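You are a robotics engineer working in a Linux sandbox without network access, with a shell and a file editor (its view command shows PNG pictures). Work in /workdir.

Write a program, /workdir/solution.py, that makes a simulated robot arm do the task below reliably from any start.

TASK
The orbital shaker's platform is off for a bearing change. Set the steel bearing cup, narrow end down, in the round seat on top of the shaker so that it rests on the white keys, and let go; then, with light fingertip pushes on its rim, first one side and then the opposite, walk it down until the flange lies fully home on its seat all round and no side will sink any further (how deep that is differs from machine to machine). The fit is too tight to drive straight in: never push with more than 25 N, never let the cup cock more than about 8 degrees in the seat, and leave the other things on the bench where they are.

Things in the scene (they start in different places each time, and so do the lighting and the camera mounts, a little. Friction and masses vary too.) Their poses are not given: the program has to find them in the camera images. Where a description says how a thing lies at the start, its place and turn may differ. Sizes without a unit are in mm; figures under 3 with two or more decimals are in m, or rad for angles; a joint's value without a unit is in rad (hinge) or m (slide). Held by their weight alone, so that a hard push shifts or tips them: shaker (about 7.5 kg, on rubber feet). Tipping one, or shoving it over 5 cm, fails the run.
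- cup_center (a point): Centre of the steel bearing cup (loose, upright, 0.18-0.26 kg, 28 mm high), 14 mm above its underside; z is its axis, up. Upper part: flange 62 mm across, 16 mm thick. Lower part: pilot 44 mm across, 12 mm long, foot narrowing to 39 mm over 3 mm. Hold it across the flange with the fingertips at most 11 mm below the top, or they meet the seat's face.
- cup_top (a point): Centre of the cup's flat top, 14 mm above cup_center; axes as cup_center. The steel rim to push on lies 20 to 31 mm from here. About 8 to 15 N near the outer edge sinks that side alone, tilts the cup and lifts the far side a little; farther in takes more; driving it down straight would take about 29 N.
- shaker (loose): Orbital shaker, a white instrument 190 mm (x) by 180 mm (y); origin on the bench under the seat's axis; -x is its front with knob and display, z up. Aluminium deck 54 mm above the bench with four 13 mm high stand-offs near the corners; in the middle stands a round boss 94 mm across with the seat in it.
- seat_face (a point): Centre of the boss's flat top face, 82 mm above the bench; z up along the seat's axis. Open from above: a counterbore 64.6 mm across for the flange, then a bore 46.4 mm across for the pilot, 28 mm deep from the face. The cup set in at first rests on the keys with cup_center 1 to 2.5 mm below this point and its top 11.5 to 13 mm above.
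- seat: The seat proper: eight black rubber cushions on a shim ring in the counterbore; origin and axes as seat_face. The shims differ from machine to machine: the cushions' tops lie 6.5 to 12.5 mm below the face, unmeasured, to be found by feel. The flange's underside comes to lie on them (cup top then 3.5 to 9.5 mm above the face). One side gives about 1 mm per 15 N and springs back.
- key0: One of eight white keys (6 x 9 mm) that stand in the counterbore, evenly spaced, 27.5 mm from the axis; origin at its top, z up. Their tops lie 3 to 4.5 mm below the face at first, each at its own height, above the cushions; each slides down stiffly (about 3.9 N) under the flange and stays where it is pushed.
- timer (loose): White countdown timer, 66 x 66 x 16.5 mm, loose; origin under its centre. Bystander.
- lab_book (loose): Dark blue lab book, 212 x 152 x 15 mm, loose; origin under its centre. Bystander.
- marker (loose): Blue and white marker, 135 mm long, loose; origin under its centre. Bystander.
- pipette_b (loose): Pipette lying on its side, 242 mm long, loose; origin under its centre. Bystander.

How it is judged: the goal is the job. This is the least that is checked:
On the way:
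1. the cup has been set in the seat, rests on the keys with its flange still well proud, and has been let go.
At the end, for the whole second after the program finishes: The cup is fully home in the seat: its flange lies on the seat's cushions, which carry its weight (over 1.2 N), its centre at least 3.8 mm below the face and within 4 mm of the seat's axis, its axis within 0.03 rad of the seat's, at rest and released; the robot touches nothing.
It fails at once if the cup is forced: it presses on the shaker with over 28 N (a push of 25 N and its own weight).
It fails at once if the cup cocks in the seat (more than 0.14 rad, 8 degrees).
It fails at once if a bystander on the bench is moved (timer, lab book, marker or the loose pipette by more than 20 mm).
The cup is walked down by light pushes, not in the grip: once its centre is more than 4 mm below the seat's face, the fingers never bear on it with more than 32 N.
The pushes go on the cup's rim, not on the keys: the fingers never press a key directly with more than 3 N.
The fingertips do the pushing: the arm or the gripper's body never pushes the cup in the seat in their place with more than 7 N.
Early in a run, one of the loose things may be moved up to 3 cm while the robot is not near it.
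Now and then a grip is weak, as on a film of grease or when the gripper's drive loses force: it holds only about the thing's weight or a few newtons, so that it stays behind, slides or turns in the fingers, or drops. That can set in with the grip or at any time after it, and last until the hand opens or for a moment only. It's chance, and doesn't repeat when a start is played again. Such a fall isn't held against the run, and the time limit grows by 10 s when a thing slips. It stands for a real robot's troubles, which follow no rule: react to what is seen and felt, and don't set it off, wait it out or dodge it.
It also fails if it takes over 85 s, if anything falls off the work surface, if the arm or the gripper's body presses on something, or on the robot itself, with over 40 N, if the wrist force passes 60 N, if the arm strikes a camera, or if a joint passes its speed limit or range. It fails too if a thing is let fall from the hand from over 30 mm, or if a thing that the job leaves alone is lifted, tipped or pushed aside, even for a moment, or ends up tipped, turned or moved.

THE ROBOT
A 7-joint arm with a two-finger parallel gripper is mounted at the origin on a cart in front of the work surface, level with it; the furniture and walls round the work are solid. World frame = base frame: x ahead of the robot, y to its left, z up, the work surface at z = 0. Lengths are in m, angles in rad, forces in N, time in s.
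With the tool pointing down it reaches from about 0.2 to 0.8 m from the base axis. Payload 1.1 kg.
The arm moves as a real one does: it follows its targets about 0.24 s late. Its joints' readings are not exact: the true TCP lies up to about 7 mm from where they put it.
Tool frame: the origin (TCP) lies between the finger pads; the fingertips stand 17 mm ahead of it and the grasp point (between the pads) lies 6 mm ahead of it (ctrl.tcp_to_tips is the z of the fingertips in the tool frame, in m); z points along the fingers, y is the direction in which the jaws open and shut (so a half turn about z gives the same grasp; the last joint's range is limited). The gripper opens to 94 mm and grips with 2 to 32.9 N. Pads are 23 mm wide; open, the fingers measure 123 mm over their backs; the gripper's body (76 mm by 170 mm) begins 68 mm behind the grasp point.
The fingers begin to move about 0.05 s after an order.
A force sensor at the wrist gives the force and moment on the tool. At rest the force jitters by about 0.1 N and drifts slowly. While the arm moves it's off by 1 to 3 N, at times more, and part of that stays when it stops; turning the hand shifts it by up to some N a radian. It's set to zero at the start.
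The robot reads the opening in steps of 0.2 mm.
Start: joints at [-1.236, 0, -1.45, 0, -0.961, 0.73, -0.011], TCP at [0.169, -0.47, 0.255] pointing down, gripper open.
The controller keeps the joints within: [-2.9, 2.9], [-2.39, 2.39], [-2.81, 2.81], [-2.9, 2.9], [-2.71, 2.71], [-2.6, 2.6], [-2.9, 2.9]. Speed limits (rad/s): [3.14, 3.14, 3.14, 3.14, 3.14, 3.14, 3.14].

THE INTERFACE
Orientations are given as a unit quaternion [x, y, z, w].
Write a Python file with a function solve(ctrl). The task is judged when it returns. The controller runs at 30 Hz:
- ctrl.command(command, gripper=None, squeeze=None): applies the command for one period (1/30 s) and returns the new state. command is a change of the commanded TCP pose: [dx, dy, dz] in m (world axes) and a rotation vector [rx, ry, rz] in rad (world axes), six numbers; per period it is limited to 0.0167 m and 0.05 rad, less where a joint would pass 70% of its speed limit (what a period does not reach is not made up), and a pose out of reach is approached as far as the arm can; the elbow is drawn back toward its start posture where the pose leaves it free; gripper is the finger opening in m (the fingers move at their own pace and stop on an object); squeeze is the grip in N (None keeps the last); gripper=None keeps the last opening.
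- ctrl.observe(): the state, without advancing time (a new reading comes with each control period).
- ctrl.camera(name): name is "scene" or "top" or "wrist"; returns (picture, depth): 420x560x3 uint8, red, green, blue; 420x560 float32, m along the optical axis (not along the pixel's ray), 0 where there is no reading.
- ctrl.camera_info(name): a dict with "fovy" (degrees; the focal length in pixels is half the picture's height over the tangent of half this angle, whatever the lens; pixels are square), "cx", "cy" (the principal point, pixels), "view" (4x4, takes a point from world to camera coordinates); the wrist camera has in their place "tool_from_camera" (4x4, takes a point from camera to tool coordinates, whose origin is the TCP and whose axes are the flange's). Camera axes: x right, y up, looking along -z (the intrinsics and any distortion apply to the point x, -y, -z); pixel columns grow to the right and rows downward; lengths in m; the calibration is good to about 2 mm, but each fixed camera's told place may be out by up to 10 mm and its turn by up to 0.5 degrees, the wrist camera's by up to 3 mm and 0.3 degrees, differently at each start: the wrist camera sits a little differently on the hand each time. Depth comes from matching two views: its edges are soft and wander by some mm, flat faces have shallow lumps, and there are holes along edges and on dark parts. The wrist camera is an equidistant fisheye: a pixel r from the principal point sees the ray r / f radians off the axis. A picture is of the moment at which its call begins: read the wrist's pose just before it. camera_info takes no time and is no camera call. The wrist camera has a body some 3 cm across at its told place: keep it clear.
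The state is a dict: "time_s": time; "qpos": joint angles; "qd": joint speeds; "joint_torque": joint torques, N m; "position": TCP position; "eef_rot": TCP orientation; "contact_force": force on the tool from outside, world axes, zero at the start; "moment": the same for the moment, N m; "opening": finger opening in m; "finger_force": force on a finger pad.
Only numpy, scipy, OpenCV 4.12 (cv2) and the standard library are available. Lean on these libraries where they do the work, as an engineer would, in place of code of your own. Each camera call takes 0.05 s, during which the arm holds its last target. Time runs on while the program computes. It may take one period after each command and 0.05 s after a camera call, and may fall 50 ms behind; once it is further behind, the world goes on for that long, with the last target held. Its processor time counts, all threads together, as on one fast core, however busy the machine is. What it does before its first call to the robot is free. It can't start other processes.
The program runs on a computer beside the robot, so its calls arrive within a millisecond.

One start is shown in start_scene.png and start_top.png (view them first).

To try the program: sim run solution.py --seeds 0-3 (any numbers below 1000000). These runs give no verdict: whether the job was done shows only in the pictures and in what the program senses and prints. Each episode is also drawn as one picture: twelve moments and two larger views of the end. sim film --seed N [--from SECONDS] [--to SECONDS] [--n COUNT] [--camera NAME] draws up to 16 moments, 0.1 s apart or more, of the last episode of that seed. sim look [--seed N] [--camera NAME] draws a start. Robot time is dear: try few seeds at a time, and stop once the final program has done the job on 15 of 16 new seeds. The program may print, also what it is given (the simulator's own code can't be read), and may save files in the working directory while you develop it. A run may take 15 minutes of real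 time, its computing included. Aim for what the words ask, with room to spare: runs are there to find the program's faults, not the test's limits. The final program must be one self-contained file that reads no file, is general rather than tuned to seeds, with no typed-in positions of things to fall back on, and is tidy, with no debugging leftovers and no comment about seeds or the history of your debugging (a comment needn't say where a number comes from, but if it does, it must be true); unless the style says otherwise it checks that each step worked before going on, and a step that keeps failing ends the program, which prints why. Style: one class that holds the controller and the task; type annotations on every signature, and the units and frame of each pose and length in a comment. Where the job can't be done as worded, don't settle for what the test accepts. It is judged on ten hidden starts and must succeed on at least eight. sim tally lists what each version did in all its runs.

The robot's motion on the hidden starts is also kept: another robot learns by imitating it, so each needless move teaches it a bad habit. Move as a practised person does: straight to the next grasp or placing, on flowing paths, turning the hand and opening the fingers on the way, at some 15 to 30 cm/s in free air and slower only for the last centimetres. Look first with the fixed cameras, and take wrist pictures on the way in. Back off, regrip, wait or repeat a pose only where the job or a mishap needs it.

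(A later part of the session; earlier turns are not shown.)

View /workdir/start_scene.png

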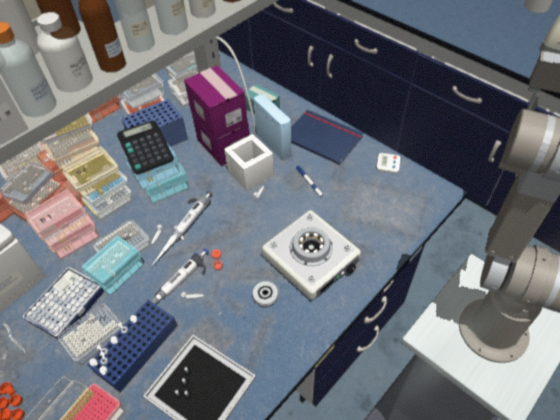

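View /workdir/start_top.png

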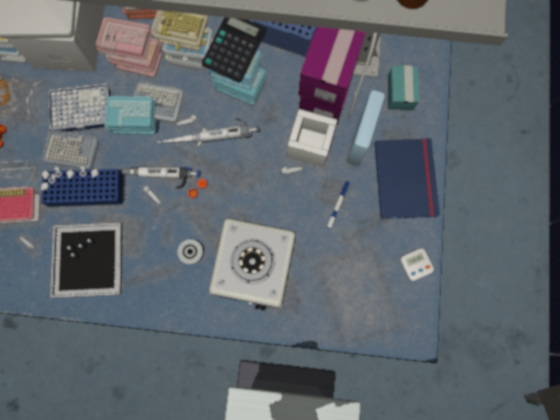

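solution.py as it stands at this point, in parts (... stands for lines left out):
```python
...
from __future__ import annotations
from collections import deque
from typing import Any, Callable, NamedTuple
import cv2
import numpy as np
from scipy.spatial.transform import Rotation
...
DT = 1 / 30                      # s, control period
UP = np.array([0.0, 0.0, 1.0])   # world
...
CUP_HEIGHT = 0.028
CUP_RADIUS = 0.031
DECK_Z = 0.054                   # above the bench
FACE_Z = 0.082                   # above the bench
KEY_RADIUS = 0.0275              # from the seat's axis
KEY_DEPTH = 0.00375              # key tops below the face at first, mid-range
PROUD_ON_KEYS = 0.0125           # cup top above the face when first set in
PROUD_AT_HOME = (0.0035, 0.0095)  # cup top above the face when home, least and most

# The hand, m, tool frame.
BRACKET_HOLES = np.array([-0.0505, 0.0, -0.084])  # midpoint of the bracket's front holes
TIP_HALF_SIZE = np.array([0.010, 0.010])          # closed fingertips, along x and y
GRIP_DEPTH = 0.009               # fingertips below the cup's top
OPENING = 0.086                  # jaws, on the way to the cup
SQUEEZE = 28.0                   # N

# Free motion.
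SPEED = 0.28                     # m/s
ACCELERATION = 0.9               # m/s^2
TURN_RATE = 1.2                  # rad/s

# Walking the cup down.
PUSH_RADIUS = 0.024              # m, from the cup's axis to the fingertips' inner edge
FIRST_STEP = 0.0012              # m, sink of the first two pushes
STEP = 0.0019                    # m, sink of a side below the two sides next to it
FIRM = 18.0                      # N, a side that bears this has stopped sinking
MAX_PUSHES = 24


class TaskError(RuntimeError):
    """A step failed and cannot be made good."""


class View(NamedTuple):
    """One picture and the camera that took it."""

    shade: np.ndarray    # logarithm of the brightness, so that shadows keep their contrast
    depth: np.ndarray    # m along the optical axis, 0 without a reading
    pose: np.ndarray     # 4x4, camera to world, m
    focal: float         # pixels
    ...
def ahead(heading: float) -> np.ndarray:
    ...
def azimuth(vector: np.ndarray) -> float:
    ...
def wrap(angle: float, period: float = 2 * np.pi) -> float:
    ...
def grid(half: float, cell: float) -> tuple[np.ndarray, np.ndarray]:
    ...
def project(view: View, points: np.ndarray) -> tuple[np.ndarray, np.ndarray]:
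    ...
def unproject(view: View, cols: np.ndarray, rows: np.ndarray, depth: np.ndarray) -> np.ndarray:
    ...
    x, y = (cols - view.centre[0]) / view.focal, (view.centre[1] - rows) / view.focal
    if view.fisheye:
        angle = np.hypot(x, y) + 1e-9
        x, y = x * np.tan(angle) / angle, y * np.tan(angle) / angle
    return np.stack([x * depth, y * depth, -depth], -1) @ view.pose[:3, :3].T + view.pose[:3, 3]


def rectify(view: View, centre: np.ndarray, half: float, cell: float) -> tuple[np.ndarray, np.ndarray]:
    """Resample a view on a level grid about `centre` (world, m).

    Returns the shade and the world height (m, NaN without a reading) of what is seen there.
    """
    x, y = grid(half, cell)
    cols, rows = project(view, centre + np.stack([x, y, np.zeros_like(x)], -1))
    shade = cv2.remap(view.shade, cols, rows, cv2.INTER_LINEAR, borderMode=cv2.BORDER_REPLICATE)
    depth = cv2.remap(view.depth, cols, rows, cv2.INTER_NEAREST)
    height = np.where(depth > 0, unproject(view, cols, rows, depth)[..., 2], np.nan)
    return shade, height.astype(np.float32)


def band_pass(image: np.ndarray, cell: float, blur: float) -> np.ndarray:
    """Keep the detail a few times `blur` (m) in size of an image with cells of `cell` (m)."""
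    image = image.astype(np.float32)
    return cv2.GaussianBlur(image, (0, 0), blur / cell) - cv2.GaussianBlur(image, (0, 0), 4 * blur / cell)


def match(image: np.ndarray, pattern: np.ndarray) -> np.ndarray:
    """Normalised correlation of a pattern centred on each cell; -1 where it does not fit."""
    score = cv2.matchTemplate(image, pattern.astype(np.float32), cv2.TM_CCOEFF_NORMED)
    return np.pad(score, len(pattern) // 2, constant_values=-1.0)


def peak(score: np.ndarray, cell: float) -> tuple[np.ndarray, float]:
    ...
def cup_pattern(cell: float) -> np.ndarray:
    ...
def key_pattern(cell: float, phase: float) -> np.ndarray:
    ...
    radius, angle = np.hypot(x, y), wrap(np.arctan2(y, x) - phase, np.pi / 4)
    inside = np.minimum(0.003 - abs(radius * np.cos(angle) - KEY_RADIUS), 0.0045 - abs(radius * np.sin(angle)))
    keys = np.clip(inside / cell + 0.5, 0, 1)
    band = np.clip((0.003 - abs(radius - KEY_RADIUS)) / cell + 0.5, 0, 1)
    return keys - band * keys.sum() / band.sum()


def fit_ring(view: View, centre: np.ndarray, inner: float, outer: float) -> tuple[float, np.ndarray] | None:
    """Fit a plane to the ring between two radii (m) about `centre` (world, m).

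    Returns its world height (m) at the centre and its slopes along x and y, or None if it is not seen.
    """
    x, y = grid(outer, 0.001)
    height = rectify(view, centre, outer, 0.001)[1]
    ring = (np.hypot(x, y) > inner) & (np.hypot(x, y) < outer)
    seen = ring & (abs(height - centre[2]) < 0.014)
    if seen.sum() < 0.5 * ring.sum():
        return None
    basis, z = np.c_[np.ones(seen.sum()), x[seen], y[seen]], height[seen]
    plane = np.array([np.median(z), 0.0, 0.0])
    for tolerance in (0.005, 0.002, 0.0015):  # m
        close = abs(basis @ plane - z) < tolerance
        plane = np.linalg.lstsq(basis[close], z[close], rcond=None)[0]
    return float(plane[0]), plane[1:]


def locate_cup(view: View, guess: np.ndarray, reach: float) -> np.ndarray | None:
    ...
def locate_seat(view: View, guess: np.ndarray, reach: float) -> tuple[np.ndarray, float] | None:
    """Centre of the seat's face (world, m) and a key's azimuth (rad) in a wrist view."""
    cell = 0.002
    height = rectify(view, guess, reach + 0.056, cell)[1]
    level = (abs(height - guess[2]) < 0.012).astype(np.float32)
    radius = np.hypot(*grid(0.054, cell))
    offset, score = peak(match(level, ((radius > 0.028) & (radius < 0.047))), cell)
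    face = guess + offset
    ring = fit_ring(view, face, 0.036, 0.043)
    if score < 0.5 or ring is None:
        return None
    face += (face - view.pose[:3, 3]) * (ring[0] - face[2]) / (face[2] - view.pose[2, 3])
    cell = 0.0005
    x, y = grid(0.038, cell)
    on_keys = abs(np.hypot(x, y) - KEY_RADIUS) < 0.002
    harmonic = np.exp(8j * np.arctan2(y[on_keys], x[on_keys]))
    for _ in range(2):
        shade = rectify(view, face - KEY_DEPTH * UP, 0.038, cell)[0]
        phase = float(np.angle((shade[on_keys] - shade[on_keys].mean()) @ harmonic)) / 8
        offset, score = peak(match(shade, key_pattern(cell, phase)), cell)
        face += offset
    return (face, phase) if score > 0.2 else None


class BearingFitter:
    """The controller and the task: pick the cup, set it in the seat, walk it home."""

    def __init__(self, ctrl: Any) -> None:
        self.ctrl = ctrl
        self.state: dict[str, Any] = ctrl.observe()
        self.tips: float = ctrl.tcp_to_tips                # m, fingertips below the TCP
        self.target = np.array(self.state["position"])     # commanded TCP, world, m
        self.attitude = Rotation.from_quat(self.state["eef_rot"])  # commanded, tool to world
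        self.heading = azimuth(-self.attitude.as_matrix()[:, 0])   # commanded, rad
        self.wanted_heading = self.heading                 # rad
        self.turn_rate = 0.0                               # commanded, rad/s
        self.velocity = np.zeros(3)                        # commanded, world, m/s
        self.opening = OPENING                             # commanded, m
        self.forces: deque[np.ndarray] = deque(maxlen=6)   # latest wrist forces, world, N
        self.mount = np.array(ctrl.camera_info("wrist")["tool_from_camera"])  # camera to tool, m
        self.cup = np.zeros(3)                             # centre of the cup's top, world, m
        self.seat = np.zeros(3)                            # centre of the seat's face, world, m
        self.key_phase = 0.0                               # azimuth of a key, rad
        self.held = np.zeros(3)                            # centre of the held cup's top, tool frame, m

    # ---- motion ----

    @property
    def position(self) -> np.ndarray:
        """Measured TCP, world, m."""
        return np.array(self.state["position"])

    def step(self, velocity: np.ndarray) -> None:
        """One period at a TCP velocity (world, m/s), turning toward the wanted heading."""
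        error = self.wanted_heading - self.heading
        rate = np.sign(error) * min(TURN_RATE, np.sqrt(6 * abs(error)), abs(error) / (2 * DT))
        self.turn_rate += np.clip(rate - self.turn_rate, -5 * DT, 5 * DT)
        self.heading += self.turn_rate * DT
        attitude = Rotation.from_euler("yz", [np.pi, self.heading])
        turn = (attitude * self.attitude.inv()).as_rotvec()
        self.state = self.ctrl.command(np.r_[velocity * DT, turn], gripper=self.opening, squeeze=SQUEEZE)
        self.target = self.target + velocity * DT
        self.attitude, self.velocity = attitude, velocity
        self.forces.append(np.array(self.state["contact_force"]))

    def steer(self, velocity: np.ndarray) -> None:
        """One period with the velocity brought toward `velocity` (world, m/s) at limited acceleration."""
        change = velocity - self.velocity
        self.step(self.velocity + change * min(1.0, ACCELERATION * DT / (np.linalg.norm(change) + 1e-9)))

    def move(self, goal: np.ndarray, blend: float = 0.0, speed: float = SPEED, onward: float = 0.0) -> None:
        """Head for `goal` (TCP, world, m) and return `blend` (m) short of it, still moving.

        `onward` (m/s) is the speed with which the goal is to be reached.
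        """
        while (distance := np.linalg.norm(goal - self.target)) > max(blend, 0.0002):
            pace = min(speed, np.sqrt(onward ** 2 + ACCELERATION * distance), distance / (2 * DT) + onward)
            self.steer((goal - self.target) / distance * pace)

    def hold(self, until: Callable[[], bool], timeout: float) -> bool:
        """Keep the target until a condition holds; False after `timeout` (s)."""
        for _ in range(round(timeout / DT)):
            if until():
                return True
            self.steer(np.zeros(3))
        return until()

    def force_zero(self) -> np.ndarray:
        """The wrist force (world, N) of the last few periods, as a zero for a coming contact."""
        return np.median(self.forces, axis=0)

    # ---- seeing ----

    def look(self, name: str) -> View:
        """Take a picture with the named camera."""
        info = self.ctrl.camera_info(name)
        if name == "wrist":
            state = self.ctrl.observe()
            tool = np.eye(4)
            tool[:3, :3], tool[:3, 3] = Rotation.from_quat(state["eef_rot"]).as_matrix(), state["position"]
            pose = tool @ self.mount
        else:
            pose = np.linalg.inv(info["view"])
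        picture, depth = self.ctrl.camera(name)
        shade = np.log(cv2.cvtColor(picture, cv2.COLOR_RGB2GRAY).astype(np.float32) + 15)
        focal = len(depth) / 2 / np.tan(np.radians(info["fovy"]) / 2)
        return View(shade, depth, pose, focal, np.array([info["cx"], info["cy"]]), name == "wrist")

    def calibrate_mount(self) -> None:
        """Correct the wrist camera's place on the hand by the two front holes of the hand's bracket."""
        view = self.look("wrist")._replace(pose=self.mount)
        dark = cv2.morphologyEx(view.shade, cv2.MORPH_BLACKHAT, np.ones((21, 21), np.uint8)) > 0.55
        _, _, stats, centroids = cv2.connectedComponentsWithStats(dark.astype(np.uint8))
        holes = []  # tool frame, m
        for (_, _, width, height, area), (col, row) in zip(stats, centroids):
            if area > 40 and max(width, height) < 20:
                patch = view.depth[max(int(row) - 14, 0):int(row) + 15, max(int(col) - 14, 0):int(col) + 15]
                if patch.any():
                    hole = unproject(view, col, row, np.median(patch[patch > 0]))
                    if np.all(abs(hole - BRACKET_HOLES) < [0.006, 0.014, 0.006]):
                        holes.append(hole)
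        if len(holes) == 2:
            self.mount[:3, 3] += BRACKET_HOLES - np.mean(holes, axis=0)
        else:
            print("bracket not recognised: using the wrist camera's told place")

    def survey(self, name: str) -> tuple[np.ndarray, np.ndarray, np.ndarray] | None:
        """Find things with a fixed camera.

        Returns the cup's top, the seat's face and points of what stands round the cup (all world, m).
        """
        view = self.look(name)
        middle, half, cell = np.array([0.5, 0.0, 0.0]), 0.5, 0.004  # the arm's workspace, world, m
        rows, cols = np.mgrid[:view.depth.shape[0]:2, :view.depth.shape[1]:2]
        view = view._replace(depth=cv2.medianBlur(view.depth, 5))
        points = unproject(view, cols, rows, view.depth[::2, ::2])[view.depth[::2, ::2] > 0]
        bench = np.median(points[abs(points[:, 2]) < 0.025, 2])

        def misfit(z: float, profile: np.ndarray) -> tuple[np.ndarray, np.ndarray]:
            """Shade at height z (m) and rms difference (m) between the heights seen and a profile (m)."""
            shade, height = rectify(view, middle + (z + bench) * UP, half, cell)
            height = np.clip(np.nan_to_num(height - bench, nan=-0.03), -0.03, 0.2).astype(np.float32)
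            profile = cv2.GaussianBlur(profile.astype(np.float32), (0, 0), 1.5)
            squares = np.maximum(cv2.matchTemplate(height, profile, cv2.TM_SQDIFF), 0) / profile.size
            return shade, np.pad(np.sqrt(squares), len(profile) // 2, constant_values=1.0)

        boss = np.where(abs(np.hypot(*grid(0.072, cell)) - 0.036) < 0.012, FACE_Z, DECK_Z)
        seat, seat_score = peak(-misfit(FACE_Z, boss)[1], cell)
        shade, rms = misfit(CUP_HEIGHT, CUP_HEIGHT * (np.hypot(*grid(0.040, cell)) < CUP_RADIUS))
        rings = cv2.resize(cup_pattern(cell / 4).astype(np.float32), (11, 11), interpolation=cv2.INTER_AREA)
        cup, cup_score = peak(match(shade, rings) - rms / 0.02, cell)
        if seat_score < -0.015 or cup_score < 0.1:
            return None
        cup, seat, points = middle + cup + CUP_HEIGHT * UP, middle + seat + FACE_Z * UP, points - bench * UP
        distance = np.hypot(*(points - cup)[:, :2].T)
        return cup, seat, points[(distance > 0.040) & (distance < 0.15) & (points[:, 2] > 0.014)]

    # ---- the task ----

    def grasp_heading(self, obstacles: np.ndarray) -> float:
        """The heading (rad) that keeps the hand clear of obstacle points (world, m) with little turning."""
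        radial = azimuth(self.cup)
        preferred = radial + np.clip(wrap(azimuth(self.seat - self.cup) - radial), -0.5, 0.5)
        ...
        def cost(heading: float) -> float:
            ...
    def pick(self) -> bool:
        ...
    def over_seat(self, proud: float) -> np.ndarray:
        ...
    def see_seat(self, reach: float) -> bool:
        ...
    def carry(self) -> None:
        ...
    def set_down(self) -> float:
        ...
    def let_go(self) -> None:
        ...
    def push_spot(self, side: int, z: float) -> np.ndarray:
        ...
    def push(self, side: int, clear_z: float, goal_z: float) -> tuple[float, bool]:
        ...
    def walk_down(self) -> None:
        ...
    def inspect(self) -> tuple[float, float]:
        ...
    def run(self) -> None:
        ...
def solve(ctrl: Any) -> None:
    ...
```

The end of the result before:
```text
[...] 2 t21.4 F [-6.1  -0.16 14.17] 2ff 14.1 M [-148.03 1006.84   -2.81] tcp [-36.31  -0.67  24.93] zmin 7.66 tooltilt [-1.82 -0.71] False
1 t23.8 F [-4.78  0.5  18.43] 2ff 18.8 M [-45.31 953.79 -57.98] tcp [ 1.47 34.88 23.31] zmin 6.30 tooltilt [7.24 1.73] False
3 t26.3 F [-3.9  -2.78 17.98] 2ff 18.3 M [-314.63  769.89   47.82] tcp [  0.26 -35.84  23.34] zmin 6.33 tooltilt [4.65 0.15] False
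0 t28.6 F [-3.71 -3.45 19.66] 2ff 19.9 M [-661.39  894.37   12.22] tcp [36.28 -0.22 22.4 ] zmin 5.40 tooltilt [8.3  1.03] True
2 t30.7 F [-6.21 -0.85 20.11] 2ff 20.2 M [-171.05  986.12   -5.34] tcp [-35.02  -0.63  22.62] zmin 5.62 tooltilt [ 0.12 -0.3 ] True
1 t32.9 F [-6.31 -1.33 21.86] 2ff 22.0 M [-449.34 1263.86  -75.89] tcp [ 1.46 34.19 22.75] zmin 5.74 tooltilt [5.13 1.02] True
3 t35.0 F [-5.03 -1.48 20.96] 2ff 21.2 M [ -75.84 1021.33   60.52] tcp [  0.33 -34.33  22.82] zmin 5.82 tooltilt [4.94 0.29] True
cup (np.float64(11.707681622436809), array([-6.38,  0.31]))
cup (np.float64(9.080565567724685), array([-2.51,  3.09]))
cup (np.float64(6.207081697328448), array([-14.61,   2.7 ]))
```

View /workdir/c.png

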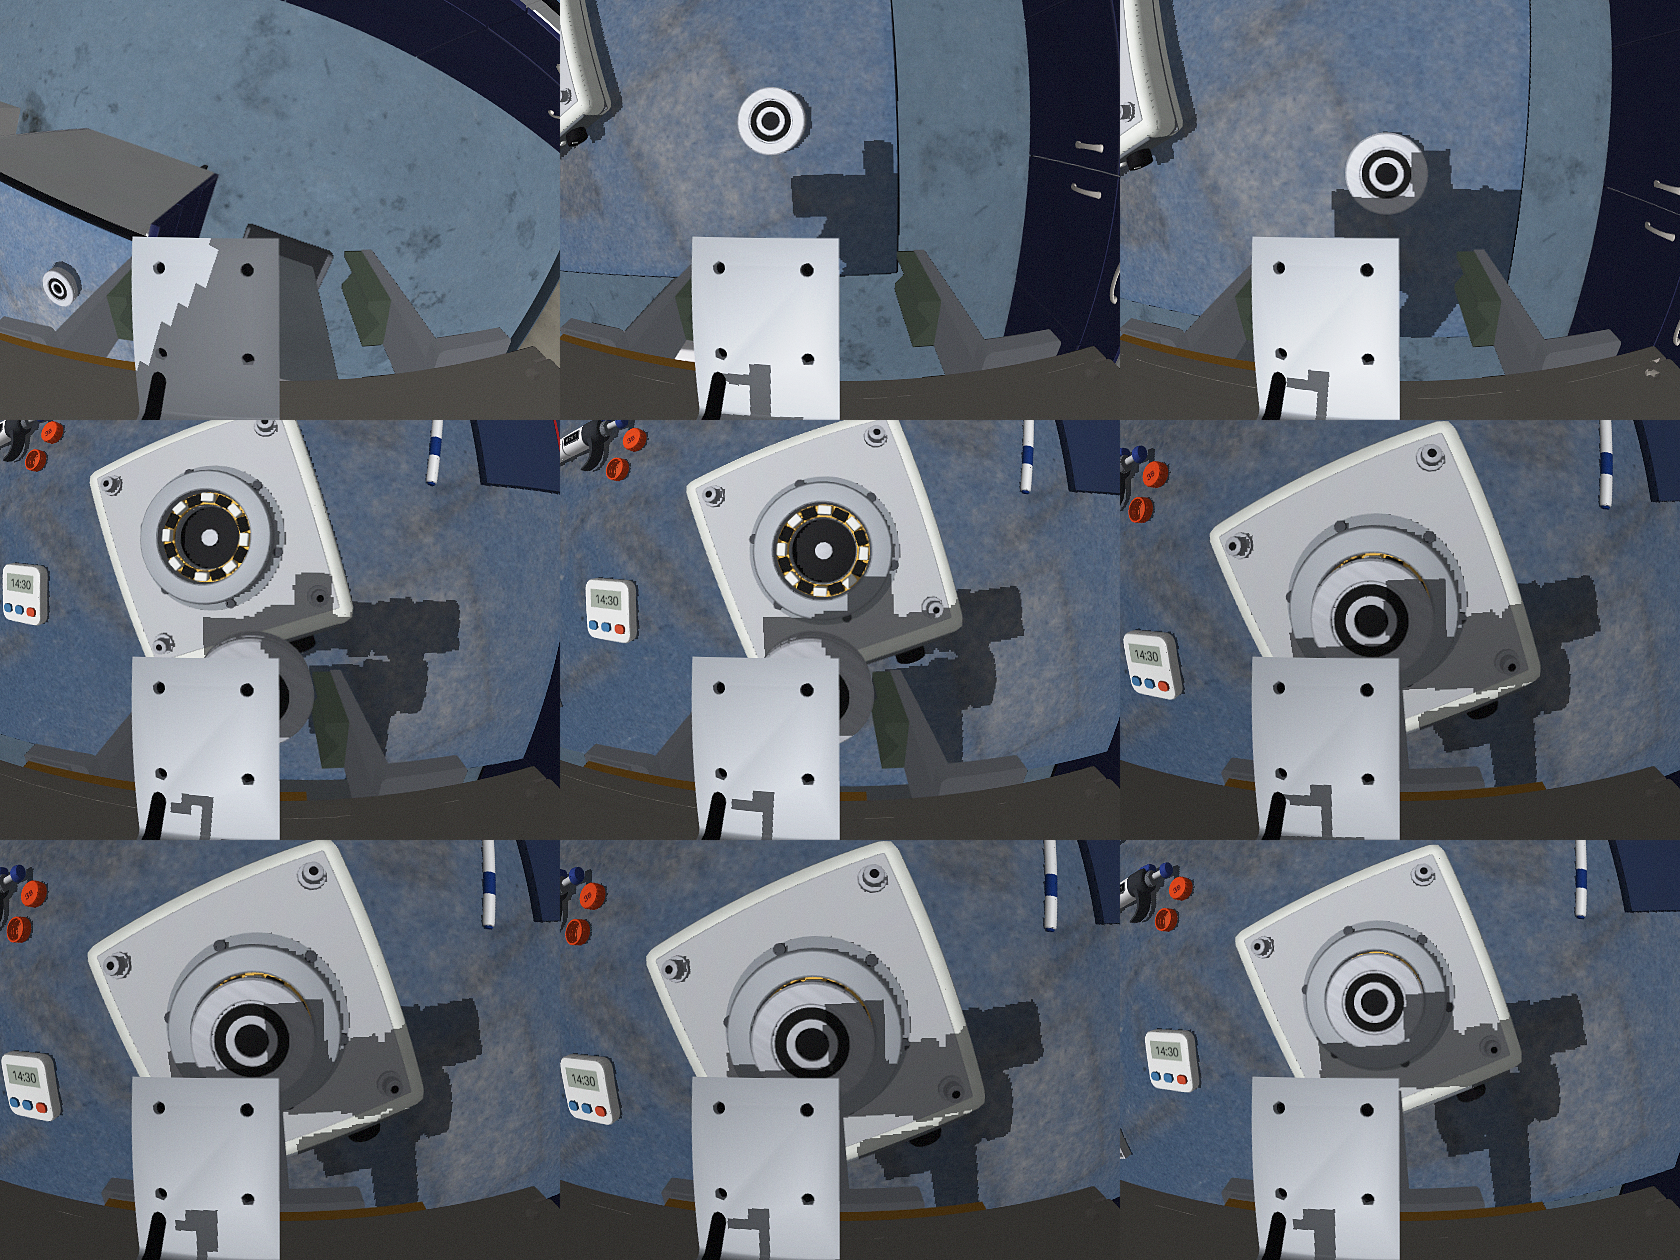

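```bash
cd /workdir; python3 - <<'E'
s=open('solution.py').read()
head=s[:s.index("    # ---- the task ----")]
def rep(a,b):
    global head
    assert a in head,a
    head=head.replace(a,b)
rep("TIP_HALF_SIZE = np.array([0.010, 0.010])          #","TIP_HALF_SIZE = np.array([0.0085, 0.0115])        #")
rep("PUSH_RADIUS = 0.024 ","PUSH_RADIUS = 0.0255")
rep("""FIRM = 18.0                      # N, a side that bears this has stopped sinking
MAX_PUSHES = 24
""","""FIRM = 19.0                      # N, the hardest push aimed at
LEVEL = 0.00035                  # m, sides this close in height lie on the same seat

ATTEMPTS = 4                     # at picking the cup and setting it in
MAX_PUSHES = 28
""")
rep('''class View(''','''class Mishap(RuntimeError):
    """The cup did not get into the seat this time; it is worth finding it and trying again."""


class View(''')
rep('''def band_pass(image: np.ndarray, cell: float, blur: float) -> np.ndarray:
    """Keep the detail a few times `blur` (m) in size of an image with cells of `cell` (m)."""
    image = image.astype(np.float32)
    return cv2.GaussianBlur(image, (0, 0), blur / cell) - cv2.GaussianBlur(image, (0, 0), 4 * blur / cell)


''','')
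rep('''def rectify(''','''def cloud(view: View, stride: int) -> np.ndarray:
    """World points (m) of every `stride`-th pixel that has a depth reading."""
    rows, cols = np.mgrid[:view.depth.shape[0]:stride, :view.depth.shape[1]:stride]
    depth = cv2.medianBlur(view.depth, 5)[::stride, ::stride]
    return unproject(view, cols, rows, depth)[depth > 0]


def rectify(''')
rep('''def fit_ring(view: View, centre: np.ndarray, inner: float, outer: float) -> tuple[float, np.ndarray] | None:''','''def fit_ring(view: View, centre: np.ndarray, inner: float, outer: float,
             least: float = 0.5) -> tuple[float, np.ndarray] | None:''')
rep('''    Returns its world height (m) at the centre and its slopes along x and y, or None if it is not seen.''','''    Returns its world height (m) at the centre and its slopes along x and y,
    or None if less than the share `least` of it is seen.''')
rep("seen.sum() < 0.5 * ring.sum()","seen.sum() < least * ring.sum()")
rep('''        self.held = np.zeros(3)                            # centre of the held cup's top, tool frame, m
''','''        self.held = np.zeros(3)                            # centre of the held cup's top, tool frame, m
        self.holding = False
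        self.aim_error = np.zeros(3)                       # by which the cup has missed the seat, world, m
''')
rep('''        self.forces.append(np.array(self.state["contact_force"]))
''','''        self.forces.append(np.array(self.state["contact_force"]))
        if self.holding and self.state["opening"] < 2 * CUP_RADIUS - 0.005:
            raise Mishap("the cup slipped from the fingers")
''')
a=head.index("    def move(");b=head.index("    def hold(")
head=head[:a]+'''    def move(self, goal: np.ndarray, blend: float = 0.0002, speed: float = SPEED, onward: float = 0.0,
             stop: Callable[[], bool] = lambda: False) -> None:
        """Head for `goal` (TCP, world, m) and return `blend` (m) short of it, or when `stop` says so.

        `onward` (m/s) is the speed with which the path is to flow on through the goal.
        """
        course = goal - self.target
        while (distance := np.linalg.norm(goal - self.target)) > blend and not stop():
            if onward and (goal - self.target) @ course < 0:
                return
            pace = min(speed, np.sqrt(onward ** 2 + ACCELERATION * distance), distance / (2 * DT) + onward)
            self.steer((goal - self.target) / distance * pace)

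'''+head[b:]
rep('''        rows, cols = np.mgrid[:view.depth.shape[0]:2, :view.depth.shape[1]:2]
        view = view._replace(depth=cv2.medianBlur(view.depth, 5))
        points = unproject(view, cols, rows, view.depth[::2, ::2])[view.depth[::2, ::2] > 0]
''','''        points = cloud(view, 2)
        view = view._replace(depth=cv2.medianBlur(view.depth, 5))
''')
rep("points of what stands round the cup (all world, m)","the points seen (all world, m)")
rep('''        cup, seat, points = middle + cup + CUP_HEIGHT * UP, middle + seat + FACE_Z * UP, points - bench * UP
        distance = np.hypot(*(points - cup)[:, :2].T)
        return cup, seat, points[(distance > 0.040) & (distance < 0.15) & (points[:, 2] > 0.014)]
''','''        return middle + cup + CUP_HEIGHT * UP, middle + seat + FACE_Z * UP, points - bench * UP

    def below_hand(self, view: View) -> np.ndarray:
        """The points (world, m) of a wrist view that lie below the fingertips."""
        points = cloud(view, 4)
        return points[points[:, 2] < self.position[2] - self.tips - 0.010]

    def see_seat(self, view: View) -> bool:
        """Update the seat and the keys' direction from a wrist view."""
        found = locate_seat(view, self.seat, 0.06)
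        if found is not None:
            self.seat, self.key_phase = found
        return found is not None

    def see_held_cup(self, view: View) -> float:
        """Update how deep the cup hangs in the fingers from a wrist view; returns its tilt (rad)."""
        top = self.position + self.attitude.apply(self.held)
        rim = fit_ring(view, top, 0.012, 0.028, least=0.08)
        if rim is None:
            raise Mishap("the cup is not seen in the fingers")
        self.held[2] += top[2] - rim[0]
        return float(np.linalg.norm(rim[1]))
''')
tail='''    # ---- picking the cup and setting it in ----

    def choose_heading(self, preferred: float, points: np.ndarray) -> None:
        """Want the heading nearest `preferred` (rad) at which the grasp clears the points (world, m)."""
        points = points - self.cup + GRIP_DEPTH * UP  # from the fingertips at the grasp
        distance = np.hypot(points[:, 0], points[:, 1])
        points = points[(distance > CUP_RADIUS + 0.010) & (distance < 0.13) & (points[:, 2] > -0.005)]
        # Boxes round the fingers, their slides, the body and the camera:
        # middle ahead of the TCP, half length, half width, underside above the fingertips (m).
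        boxes = ((0.0, 0.012, OPENING / 2 + 0.015, 0.0), (0.0, 0.02, 0.085, 0.06),
                 (0.0, 0.038, 0.085, 0.079), (0.06, 0.035, 0.035, 0.095))

        def cost(heading: float) -> float:
            """Turn away from the preferred heading (rad), less a reward for clearance."""
            along, across = points @ ahead(heading), points @ ahead(heading + np.pi / 2)
            gaps = [np.maximum.reduce([abs(along - middle) - length, abs(across) - width,
                                       underside - points[:, 2]]).min(initial=0.015)
                    for middle, length, width, underside in boxes]
            return abs(heading - preferred) - 150 * min(gaps)

        headings = preferred + np.radians(np.arange(-90, 91, 10))
        self.wanted_heading = float(min(headings[abs(headings - azimuth(self.cup)) < 2.2], key=cost))

    def find_cup_and_seat(self) -> None:
        """Survey with the fixed cameras and plan a grasp whose camera side faces the seat."""
        found = self.survey("top") or self.survey("scene")
        if found is None:
            raise TaskError("the fixed cameras do not find an upright cup and the shaker")
        self.cup, self.seat, points = found
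        radial = azimuth(self.cup)
        self.choose_heading(radial + np.clip(wrap(azimuth(self.seat - self.cup) - radial), -0.8, 0.8), points)

    def pick(self) -> None:
        """Come in from behind the cup, so that the wrist camera sees it, and grip its flange."""
        self.opening = OPENING
        seen = False
        for back, above in ((0.050, 0.135), (0.030, 0.060)):  # m, TCP from the cup's top
            if self.target[2] < self.cup[2] + 0.135 and above > 0.1 and self.near(self.cup, 0.08):
                continue
            self.move(self.cup - back * ahead(self.wanted_heading) + above * UP, blend=0.005, onward=0.11)
            view = self.look("wrist")
            top = locate_cup(view, self.cup, 0.06)
            if top is not None:
                self.cup, seen = top, True
                self.choose_heading(self.wanted_heading, self.below_hand(view))
        if not seen:
            raise Mishap("the wrist camera does not find the cup")

        def bumped() -> bool:
            """Whether a finger has met something on the way down."""
            return self.state["finger_force"] > 3.0

        grip = self.cup + (self.tips - GRIP_DEPTH) * UP
        self.move(grip + 0.030 * UP, blend=0.010, onward=0.06, stop=bumped)
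        self.hold(lambda: abs(self.wanted_heading - self.heading) < 0.05, 2.0)
        self.move(grip - 0.001 * UP, speed=0.10, stop=bumped)
        self.hold(lambda: np.linalg.norm(self.position - grip) < 0.003 or bumped(), 0.6)
        if bumped():
            raise Mishap("a finger met something beside the cup")
        self.opening = 0.045
        firm = self.hold(lambda: self.state["finger_force"] > 0.7 * SQUEEZE, 0.8)
        if not firm or abs(self.state["opening"] - 2 * CUP_RADIUS) > 0.003:
            raise Mishap("no firm grip across the flange")
        self.held = self.attitude.inv().apply(self.cup - self.position) * [1, 0, 1]  # the jaws centre it in y
        self.holding = True

    def near(self, point: np.ndarray, distance: float) -> bool:
        """Whether the TCP is horizontally within `distance` (m) of a world point (m)."""
        return bool(np.hypot(*(self.position - point)[:2]) < distance)

    def tcp_for(self, top: np.ndarray) -> np.ndarray:
        """The TCP (world, m) that brings the centre of the held cup's top to `top` (world, m)."""
        return top - Rotation.from_euler("yz", [np.pi, self.wanted_heading]).apply(self.held)

    def carry(self) -> None:
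        """Lift the cup and bring it over the seat, looking at the seat and the grip on the way in."""
        start = self.cup.copy()
        clear = (CUP_HEIGHT + 0.025) * UP  # of the cup's top over the face
        self.move(np.append(self.target[:2], self.tcp_for(self.seat + clear)[2]), blend=0.035, onward=0.15)
        seen = False
        for back, above in ((0.070, 0.005), (0.040, -0.003)):  # m, the cup behind the seat and above `clear`
            self.move(self.tcp_for(self.seat + clear + above * UP - back * ahead(self.wanted_heading)),
                      blend=0.004, onward=0.08)
            view = self.look("wrist")
            tilt = self.see_held_cup(view)
            if self.see_seat(view):
                seen = True
                self.wanted_heading += wrap(self.key_phase - self.wanted_heading, np.pi / 4)
        if tilt > 0.07 or not seen:
            self.move(self.tcp_for(np.append(start[:2], self.seat[2]) + clear), blend=0.015, onward=0.1)
            self.move(self.tcp_for(start + 0.025 * UP), blend=0.005, onward=0.04)
            self.set_down(start)
            self.let_go()
            raise Mishap("the cup turned in the fingers" if seen else "the wrist camera does not find the seat")
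        self.move(self.tcp_for(self.seat - self.aim_error + (CUP_HEIGHT + 0.010) * UP), blend=0.004, onward=0.02)

    def set_down(self, top: np.ndarray) -> None:
        """Lower the held cup, its top toward `top` (world, m), until its weight is borne."""
        aim = self.tcp_for(top)
        zero = self.force_zero()
        trim = np.zeros(3)  # world, m: makes up for the friction in the arm's joints
        while self.position[2] > aim[2] - 0.004 and self.state["contact_force"][2] - zero[2] < 4.5:
            if self.near(aim, 0.002):
                trim = np.clip(trim + 0.08 * (aim - self.position) * [1, 1, 0], -0.002, 0.002)
            velocity = 10 * (aim + trim - self.target)
            velocity[2] = -np.clip(5 * (self.target[2] - aim[2] - 0.002), 0.008, 0.04)
            self.steer(velocity)
        self.move(np.append(self.target[:2], self.position[2]), blend=0.001)

    def let_go(self) -> None:
        """Open the jaws and lift the fingertips clear of the cup."""
        self.cup = self.position + self.attitude.apply(self.held)
        self.holding, self.opening = False, 0.076
        self.hold(lambda: self.state["opening"] > 0.066, 0.6)
        self.move(np.append(self.target[:2], self.cup[2] + self.tips + 0.012), blend=0.002)
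        self.hold(lambda: self.position[2] - self.tips > self.cup[2] + 0.002, 0.6)

    def insert(self) -> None:
        """Set the held cup on the keys and let go; by its height it must have entered the counterbore."""
        self.set_down(self.seat - self.aim_error + PROUD_ON_KEYS * UP)
        if self.proud() > PROUD_ON_KEYS + 0.002:
            self.see_held_cup(self.look("wrist"))
        self.let_go()
        if abs(self.cup[2] - self.seat[2] - PROUD_ON_KEYS) > 0.002:
            raise Mishap("the cup did not come to rest on the keys")

    def proud(self) -> float:
        """How far (m) the held cup's top stands above the seat's face."""
        return float(self.position[2] - self.held[2] - self.seat[2])

    def draw_back(self, spot: np.ndarray, above: float) -> View:
        """Rise `above` (m) a spot (world, m), draw back until the wrist camera sees it and look."""
        away = spot - 0.055 * ahead(self.wanted_heading) + above * UP
        if away[2] > self.target[2]:
            self.move(np.append(self.target[:2], away[2]), blend=0.035, onward=0.1)
        self.move(away)
        self.hold(lambda: np.linalg.norm(self.position - away) < 0.008, 0.6)
        return self.look("wrist")

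    def recover(self) -> bool:
        """Open the hand and find the cup again; True if it has come to lie on the keys."""
        self.holding, self.opening = False, OPENING
        spot = np.append(self.position[:2], self.seat[2])
        view = self.draw_back(spot, 0.07 if self.position[2] < self.seat[2] else 0.12)
        bench = self.seat[2] - FACE_Z
        for support in (0.0, DECK_Z, FACE_Z - 0.008):  # m above the bench, under the cup's foot
            top = locate_cup(view, np.append(spot[:2], bench + support + CUP_HEIGHT), 0.14)
            if top is not None:
                break
        else:
            self.move(self.target * [0.6, 0.6, 0] + 0.25 * UP)  # out of the fixed cameras' way
            self.find_cup_and_seat()
            return False
        self.cup = top
        miss = (top - self.seat) * [1, 1, 0]
        if np.linalg.norm(miss) < 0.005:
            rim = fit_ring(view, top, 0.019, 0.027)
            if top[2] - self.seat[2] < PROUD_ON_KEYS + 0.0012 and np.linalg.norm(rim[1]) < 0.05:
                return True
            self.aim_error += miss
        self.choose_heading(self.wanted_heading, self.below_hand(view))
        return False

    def place_cup(self) -> None:
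        """Get the cup onto the keys, trying again after a mishap."""
        for _ in range(ATTEMPTS):
            try:
                self.pick()
                self.carry()
                self.insert()
                return
            except Mishap as mishap:
                print(f"{self.state['time_s']:.1f} s: {mishap}")
                if self.recover():
                    return
        raise TaskError(f"the cup is not in the seat after {ATTEMPTS} attempts")

    # ---- walking it down ----

    def push_spot(self, side: int, z: float) -> np.ndarray:
        """The TCP (world, m) with the fingertips at world height z (m) over one of the rim's four sides."""
        outward = ahead(self.wanted_heading + side * np.pi / 2)
        spot = self.seat + (PUSH_RADIUS + TIP_HALF_SIZE[side % 2]) * outward
        return np.append(spot[:2], z + self.tips)

    def push(self, side: int, clear_z: float, goal_z: float) -> tuple[float, bool]:
        """Hop over at `clear_z`, press one side down to `goal_z` (fingertips, world, m) and lift off.

        Returns the lowest height of the fingertips (world, m) and whether the side stood firm.
        """
        self.move(self.push_spot(side, clear_z), blend=0.003)
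        spot = self.push_spot(side, goal_z)
        self.hold(lambda: self.near(spot, 0.012), 0.5)
        zero = self.force_zero()
        heights: list[float] = [self.position[2]] * 3  # TCP, world, m
        loads: list[float] = [0.0] * 3                 # N

        def feel() -> np.ndarray:
            """Note the height and the load; returns the force on the hand (world, N)."""
            force = self.state["contact_force"] - zero
            heights.append(self.position[2])
            loads.append(max(force[2], 2 * self.state["finger_force"]))
            return force

        for _ in range(round(4 / DT)):
            force = feel()
            # The arm answers late, so the last three periods' change is counted as still to come.
            if loads[-1] + np.clip(loads[-1] - loads[-4], 0, 2.5) > FIRM:
                break
            if heights[-1] - min(heights[-4] - heights[-1], 0.0005) < spot[2]:
                break
            velocity = 0.0015 * force if loads[-1] > 2.5 else 10 * (spot - self.target)
            creep = np.clip(0.0008 * (FIRM - loads[-1]), 0.003, 0.006)  # m/s
            velocity[2] = -np.clip(8 * (self.target[2] - spot[2] + 0.002), creep, 0.04)
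            self.step(velocity)
        else:
            raise TaskError("a push neither sinks the cup nor meets it")

        def lifted() -> bool:
            """Whether the fingertips are off the rim."""
            feel()
            return heights[-1] > min(heights) + 0.001

        self.velocity = 0.03 * UP
        self.move(np.append(self.target[:2], heights[-1] + 0.009), blend=0.002, onward=0.05, stop=lifted)
        self.hold(lifted, 0.6)
        return min(heights) - self.tips, max(loads) > FIRM - 2

    def walk_down(self) -> None:
        """Push opposite sides in turn, each on a key's line, until none of the four sinks any further.

        The cup pivots on the keys of the two sides next to the one pushed, so taking a side
        only a small step below those bounds the tilt.
        """
        self.opening = 0.0
        self.wanted_heading += wrap(self.key_phase - self.wanted_heading, np.pi / 4)
        self.move(self.push_spot(0, self.cup[2] + 0.010), blend=0.002)
        if not self.hold(lambda: self.state["opening"] < 0.004, 1.5):
            raise TaskError("the fingers do not close")
        heights = np.full(4, self.cup[2])  # world, m, to which each side has been pushed
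        firm = np.zeros(4, bool)
        unmoved = np.zeros(4, bool)        # firm twice at the same height
        for count in range(MAX_PUSHES):
            side = (0, 2, 1, 3)[count % 4]
            level = (heights[side - 1] + heights[side - 3]) / 2
            height, stood = self.push(side, level + 0.008, level - (FIRST_STEP if count < 2 else STEP))
            unmoved[side] = stood and firm[side] and heights[side] - height < LEVEL / 2
            heights[side], firm[side] = height, stood
            if height < self.seat[2] + PROUD_AT_HOME[0] - 0.003:
                raise TaskError("the fingertips have gone below any seated cup's top")
            if np.all(firm & (unmoved | (heights < heights.min() + LEVEL))):
                return
        raise TaskError("the cup does not come to a firm seat")

    def is_home(self) -> bool:
        """Draw back and check that the cup lies level and low enough in the seat."""
        view = self.draw_back(self.seat, 0.07)
        top = locate_cup(view, self.seat + np.mean(PROUD_AT_HOME) * UP, 0.012)
        rim = None if top is None else fit_ring(view, top, 0.019, 0.027)
        face = fit_ring(view, self.seat, 0.037, 0.044)
        if rim is None or face is None:
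            raise TaskError("the cup is not seen in the seat")
        proud, tilt = rim[0] - face[0], np.linalg.norm(rim[1] - face[1])
        print(f"cup top {1000 * proud:.1f} mm above the face, tilt {tilt:.3f} rad")
        self.cup = top
        return bool(proud < PROUD_AT_HOME[1] + 0.0008 and tilt < 0.025)

    def run(self) -> None:
        """Do the whole job."""
        self.calibrate_mount()
        self.find_cup_and_seat()
        self.place_cup()
        for _ in range(2):
            self.walk_down()
            if self.is_home():
                print("the cup is home")
                return
        raise TaskError("the cup stands firm but does not look home")


def solve(ctrl: Any) -> None:
    """Entry point."""
    try:
        BearingFitter(ctrl).run()
    except TaskError as error:
        print(f"stopped: {error}")
'''
open('solution.py','w').write(head+tail)
E
cat > dev.py <<'E'
import sys,pickle,time,traceback,json,numpy as np
sys.path.insert(0,'/workdir')
import solution as S
np.set_printoptions(precision=2,suppress=True,linewidth=200)
O=json.load(open('/workdir/opt.json'))
class Rec:
    def __init__(s,c):s.c=c;s.tcp_to_tips=c.tcp_to_tips;s.log=[];s.pics=[];s.b=None;s.tag='';s.side=-1;s.up=0;s.t0=None;s.done=False;s.seed=0
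    def observe(s):return s.c.observe()
    def camera_info(s,n):return s.c.camera_info(n)
    def camera(s,n):
        st=s.c.observe();r=s.c.camera(n);s.pics.append((s.tag,n,st,r,s.b.cup.copy(),s.b.seat.copy()));return r
    def command(s,c,**k):
        b=s.b
        if 'slip' in O and not s.done:
            t=s.c.observe()['time_s']
            if b.holding and s.t0 is None:s.t0=t+O['slip'][s.seed%len(O['slip'])][0];s.dur=O['slip'][s.seed%len(O['slip'])][1];print('inject',s.t0,s.dur)
            if s.t0 is not None and t>=s.t0:
                if t>s.t0+s.dur or not b.holding:s.done=True
                else:k['gripper']=.064 if t<s.t0+.3 else k['gripper'];k['squeeze']=2
        st=s.c.command(c,**k);s.log.append(dict(st,cmd=b.target+c[:3],tag=s.tag))
        if O.get('tilt') and s.tag=='push' and s.side in(1,2) and c[2]>0 and st['finger_force']>2:
            s.up+=1
            if s.up==4:
                v=b.look('wrist');r=S.fit_ring(v,np.r_[b.seat[:2],st['position'][2]-.016],.011,.027,.2)
                if r:print('   tilt',r[1]*1e3,'top %.1f'%((r[0]-b.seat[2])*1e3))
        return st
def solve(ctrl):
    r=Rec(ctrl);b=S.BearingFitter(r);r.b=b;ev=[];line=[]
    r.seed=abs(int(ctrl.camera_info('top')['view'][0,3]*1e6))%10000
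    def wrapm(n):
        f=getattr(b,n)
        def g(*a,**k):
            old=r.tag;r.tag=n;t=b.state['time_s'];i=len(r.log)
            if n=='push':r.side=a[0];r.up=0
            try:o=f(*a,**k)
            finally:r.tag=old
            ev.append((n,t,b.state['time_s'],a if n=='push' else (),o if n!='survey' else o and o[:2],b.cup.copy(),b.seat.copy(),b.held.copy(),b.wanted_heading))
            if n=='push':
                L=r.log[i:];line.append('%d:%.2f%s/%.0f'%(a[0],(o[0]-b.seat[2])*1e3,'F' if o[1] else '',max(2*s['finger_force'] for s in L)))
            if n=='see_held_cup':print('held',b.held*1e3,'tilt %.3f'%o,end='; ')
            if n=='see_seat':print('seat',o,b.seat*1e3)
            if n=='pick':print('pick',b.cup*1e3,b.held*1e3,'hd %.2f t %.1f'%(b.wanted_heading,b.state['time_s']))
            if n=='set_down':
                L=r.log[i:];F=np.array([s['contact_force'] for s in L]);print('down proud %.1f'%(b.proud()*1e3),'lat',np.abs(F[:,:2]-np.median(F[:10,:2],0)).max(0),'err',(b.position+b.attitude.apply(b.held)-b.seat)[:2]*1e3,'t %.1f'%b.state['time_s'])
            if n=='insert' and O.get('offset'):
                v=b.draw_back(b.seat,.07);top=S.locate_cup(v,b.cup,.01)
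                print('offset',(top-b.seat)*1e3, 'vs held',(top-b.cup)*1e3)
            if n=='walk_down':
                print(' '.join(line))
                if O.get('verify'):verify(b,r)
            return o
        setattr(b,n,g)
    for n in('survey','pick','carry','set_down','insert','let_go','push','is_home','see_seat','see_held_cup','walk_down','recover'):wrapm(n)
    try:b.run()
    except S.TaskError as e:print('stopped',e,' '.join(line))
    except Exception:print(traceback.format_exc())
    print('log %04d'%r.seed)
    pickle.dump(dict(log=r.log,pics=r.pics,ev=ev,mount=b.mount,info={n:ctrl.camera_info(n) for n in('top','scene','wrist')}),open(f'/workdir/data/r{r.seed:04d}.pkl','wb'))
def verify(b,r):
    z=b.position[2]-.017-.001
    def centre():
        b.move(np.r_[b.seat[:2],z+.017+.008]);b.hold(lambda:False,.5);b.move(np.r_[b.seat[:2],z+.017+.0012]);i=len(r.log)
        while b.state['finger_force']<8:b.step(np.array([0,0,-.0015]))
        L=r.log[i:];f=np.array([2*s['finger_force'] for s in L]);p=np.array([s['position'][2]-.017-b.seat[2] for s in L])*1e3
        print('centre z at 1,3,6,10,15 N',np.round([p[np.argmax(f>x)] for x in(1,3,6,10,15)],3).tolist())
        b.move(b.target+[0,0,.014]);b.hold(lambda:False,.5)
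    centre()
    for side in(0,2,1,3):b.push(side,z+.008,z-.002);print('again',side,'%.2f'%((min(s['position'][2] for s in r.log[-30:])-.017-b.seat[2])*1e3),end=' ')
    centre()
E
echo '{"tilt":1,"offset":1,"verify":1}' > opt.json; sim run dev.py --seeds 2-5
```

```text
seed 2: ran (58.24 s, 0.07 s of it while the program computed)
  peaks (forces smoothed over 0.04 s; joint_speed as a share of its limit): {'wrist_N': 20.14, 'joint_speed': 0.2}
  printed:
    pick [ 444.62 -156.59   25.53] [0.25 0.   8.7 ] hd 0.30 t 3.5
    held [0.25 0.   8.36] tilt 0.003; seat True [532.41 228.67  78.98]
    held [0.25 0.   8.2 ] tilt 0.014; seat True [532.55 228.26  79.27]
    down proud 12.9 lat [3.48 1.48] err [-0.07 -0.53] t 7.9
    offset [-0.36 -1.2  12.31] vs held [-0.29 -0.67 -0.61]
       tilt [59.46 38.74] top 12.4
       tilt [ 29.77 -85.29] top 10.6
       tilt [49.07 25.82] top 8.1
       tilt [ 13.19 -46.63] top 7.3
       tilt [-1.72  3.4 ] top 6.4
       tilt [ -1.16 -23.43] top 6.8
    0:11.33/10 2:11.65/15 1:9.54/14 3:9.62/12 0:7.88/11 2:7.66/17 1:7.29F/20 3:7.37F/18 0:6.98F/17 2:7.22F/20 1:7.27F/19 3:7.33F/19
    centre z at 1,3,6,10,15 N [8.119, 8.032, 7.943, 7.843, 7.683]
    again 0 6.90    tilt [2.9  4.38] top 6.4
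    again 2 7.18    tilt [  2.62 -24.12] top 6.8
    again 1 7.24 again 3 7.32 centre z at 1,3,6,10,15 N [8.117, 8.034, 7.944, 7.841, 7.723]
    cup top 6.3 mm above the face, tilt 0.003 rad
    the cup is home
    log 8762
seed 3: ran (54.17 s, 0.08 s of it while the program computed)
  peaks (forces smoothed over 0.04 s; joint_speed as a share of its limit): {'wrist_N': 22.72, 'joint_speed': 0.38}
  printed:
    pick [347.85 340.18  26.43] [-0.19  0.    8.78] hd 0.99 t 5.8
    held [-0.19  0.    8.71] tilt 0.002; seat True [433.27  60.32  80.27]
    held [-0.19  0.    8.94] tilt 0.008; seat True [433.59  60.3   80.45]
    down proud 12.7 lat [1.54 1.18] err [-0.3 -0. ] t 10.2
    offset [-0.41  1.36 12.87] vs held [-0.11  1.36  0.2 ]
       tilt [-3.64 28.43] top 11.6
       tilt [ 66.78 -25.14] top 10.3
       tilt [19.88 78.25] top 8.6
       tilt [ 51.69 -21.99] top 6.5
       tilt [-3.98 11.94] top 5.6
    0:11.35/12 2:11.33/13 1:9.30F/18 3:9.48/11 0:7.56F/17 2:6.99/15 1:5.78F/20 3:5.90F/18 0:5.70F/19 2:5.60F/20
    centre z at 1,3,6,10,15 N [6.581, 6.481, 6.403, 6.28, 6.144]
    again 0 5.65    tilt [-4.53 12.84] top 5.6
    again 2 5.54    tilt [ 6.2 -8.6] top 5.1
    again 1 5.54 again 3 5.77 centre z at 1,3,6,10,15 N [6.577, 6.497, 6.403, 6.277, 6.139]
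    cup top 5.9 mm above the face, tilt 0.000 rad
    the cup is home
    log 6721
seed 4: ran (57.36 s, 0.06 s of it while the program computed)
  peaks (forces smoothed over 0.04 s; joint_speed as a share of its limit): {'wrist_N': 20.62, 'joint_speed': 0.31}
  printed:
    pick [531.02 281.9   26.11] [0.43 0.   8.76] hd 0.20 t 5.4
    held [0.43 0.   9.24] tilt 0.035; seat True [532.82 -11.31  79.77]
    held [0.43 0.   9.55] tilt 0.054; seat True [533.09 -11.33  79.9 ]
    down proud 12.1 lat [2.44 1.22] err [-0.3   0.04] t 9.8
    offset [ 0.4  -0.03 12.42] vs held [ 0.7  -0.07  0.33]
       tilt [72.99  4.02] top 11.8
       tilt [ -2.08 -83.04] top 10.2
       tilt [74.83  6.71] top 7.9
       tilt [  1.24 -73.59] top 6.2
       tilt [1.33 1.9 ] top 4.6
       tilt [-12.19 -21.79] top 4.9
    0:10.99/10 2:10.43/14 1:8.83/13 3:8.85/12 0:7.12/10 2:6.37/14 1:5.08F/19 3:5.03F/18 0:4.72F/20 2:4.97F/20 1:4.98F/19
    centre z at 1,3,6,10,15 N [5.864, 5.775, 5.696, 5.594, 5.474]
    again 0 4.76    tilt [3.67 1.78] top 4.6
    again 2 4.88    tilt [-11.26 -23.05] top 4.8
    again 1 4.96 again 3 5.02 centre z at 1,3,6,10,15 N [5.857, 5.781, 5.693, 5.591, 5.474]
    cup top 4.6 mm above the face, tilt 0.001 rad
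    the cup is home
    log 7093
seed 5: ran (60.43 s, 0.06 s of it while the program computed)
  peaks (forces smoothed over 0.04 s; joint_speed as a share of its limit): {'wrist_N': 21.93, 'joint_speed': 0.24}
  printed:
    pick [ 563.38 -155.09   24.88] [-0.22  0.    8.81] hd 0.90 t 3.7
    4.1 s: the cup slipped from the fingers
    pick [ 556.53 -151.8    25.04] [-0.48  0.    8.84] hd 1.25 t 6.6
    held [-0.48  0.    8.97] tilt 0.030; seat True [567.42   7.56  79.74]
    held [-0.48  0.    9.15] tilt 0.030; seat True [567.05   7.35  79.56]
    down proud 11.9 lat [2.24 0.95] err [-0.3   0.13] t 10.1
    offset [-0.62  0.07 12.5 ] vs held [-0.32 -0.07  0.57]
       tilt [ 67.8 111. ] top 12.7
       tilt [ 81.02 -53.23] top 9.3
       tilt [37.31 67.54] top 6.7
       tilt [ 48.45 -27.6 ] top 4.6
       tilt [12.48 25.49] top 3.8
       tilt [ 18.64 -18.31] top 3.4
    0:10.77/12 2:10.48F/18 1:8.42/16 3:8.43/11 0:6.56/10 2:6.09/14 1:4.70F/19 3:4.65/16 0:4.13F/19 2:4.32F/21 1:4.29F/21 3:4.21F/20
    centre z at 1,3,6,10,15 N [5.487, 5.386, 5.382, 5.299, 5.201]
    again 0 3.89    tilt [ 9.88 29.55] top 3.8
    again 2 4.26    tilt [ 18.5  -19.21] top 3.5
    again 1 4.31 again 3 4.18 centre z at 1,3,6,10,15 N [5.489, 5.392, 5.379, 5.282, 5.199]
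    cup top 3.9 mm above the face, tilt 0.001 rad
    the cup is home
    log 1215
seed 2 drawn, picture: /workdir/pics/film_14_2.png
seed 3 drawn, picture: /workdir/pics/film_14_3.png
seed 4 drawn, picture: /workdir/pics/film_14_4.png
seed 5 drawn, picture: /workdir/pics/film_14_5.png
4 run
```

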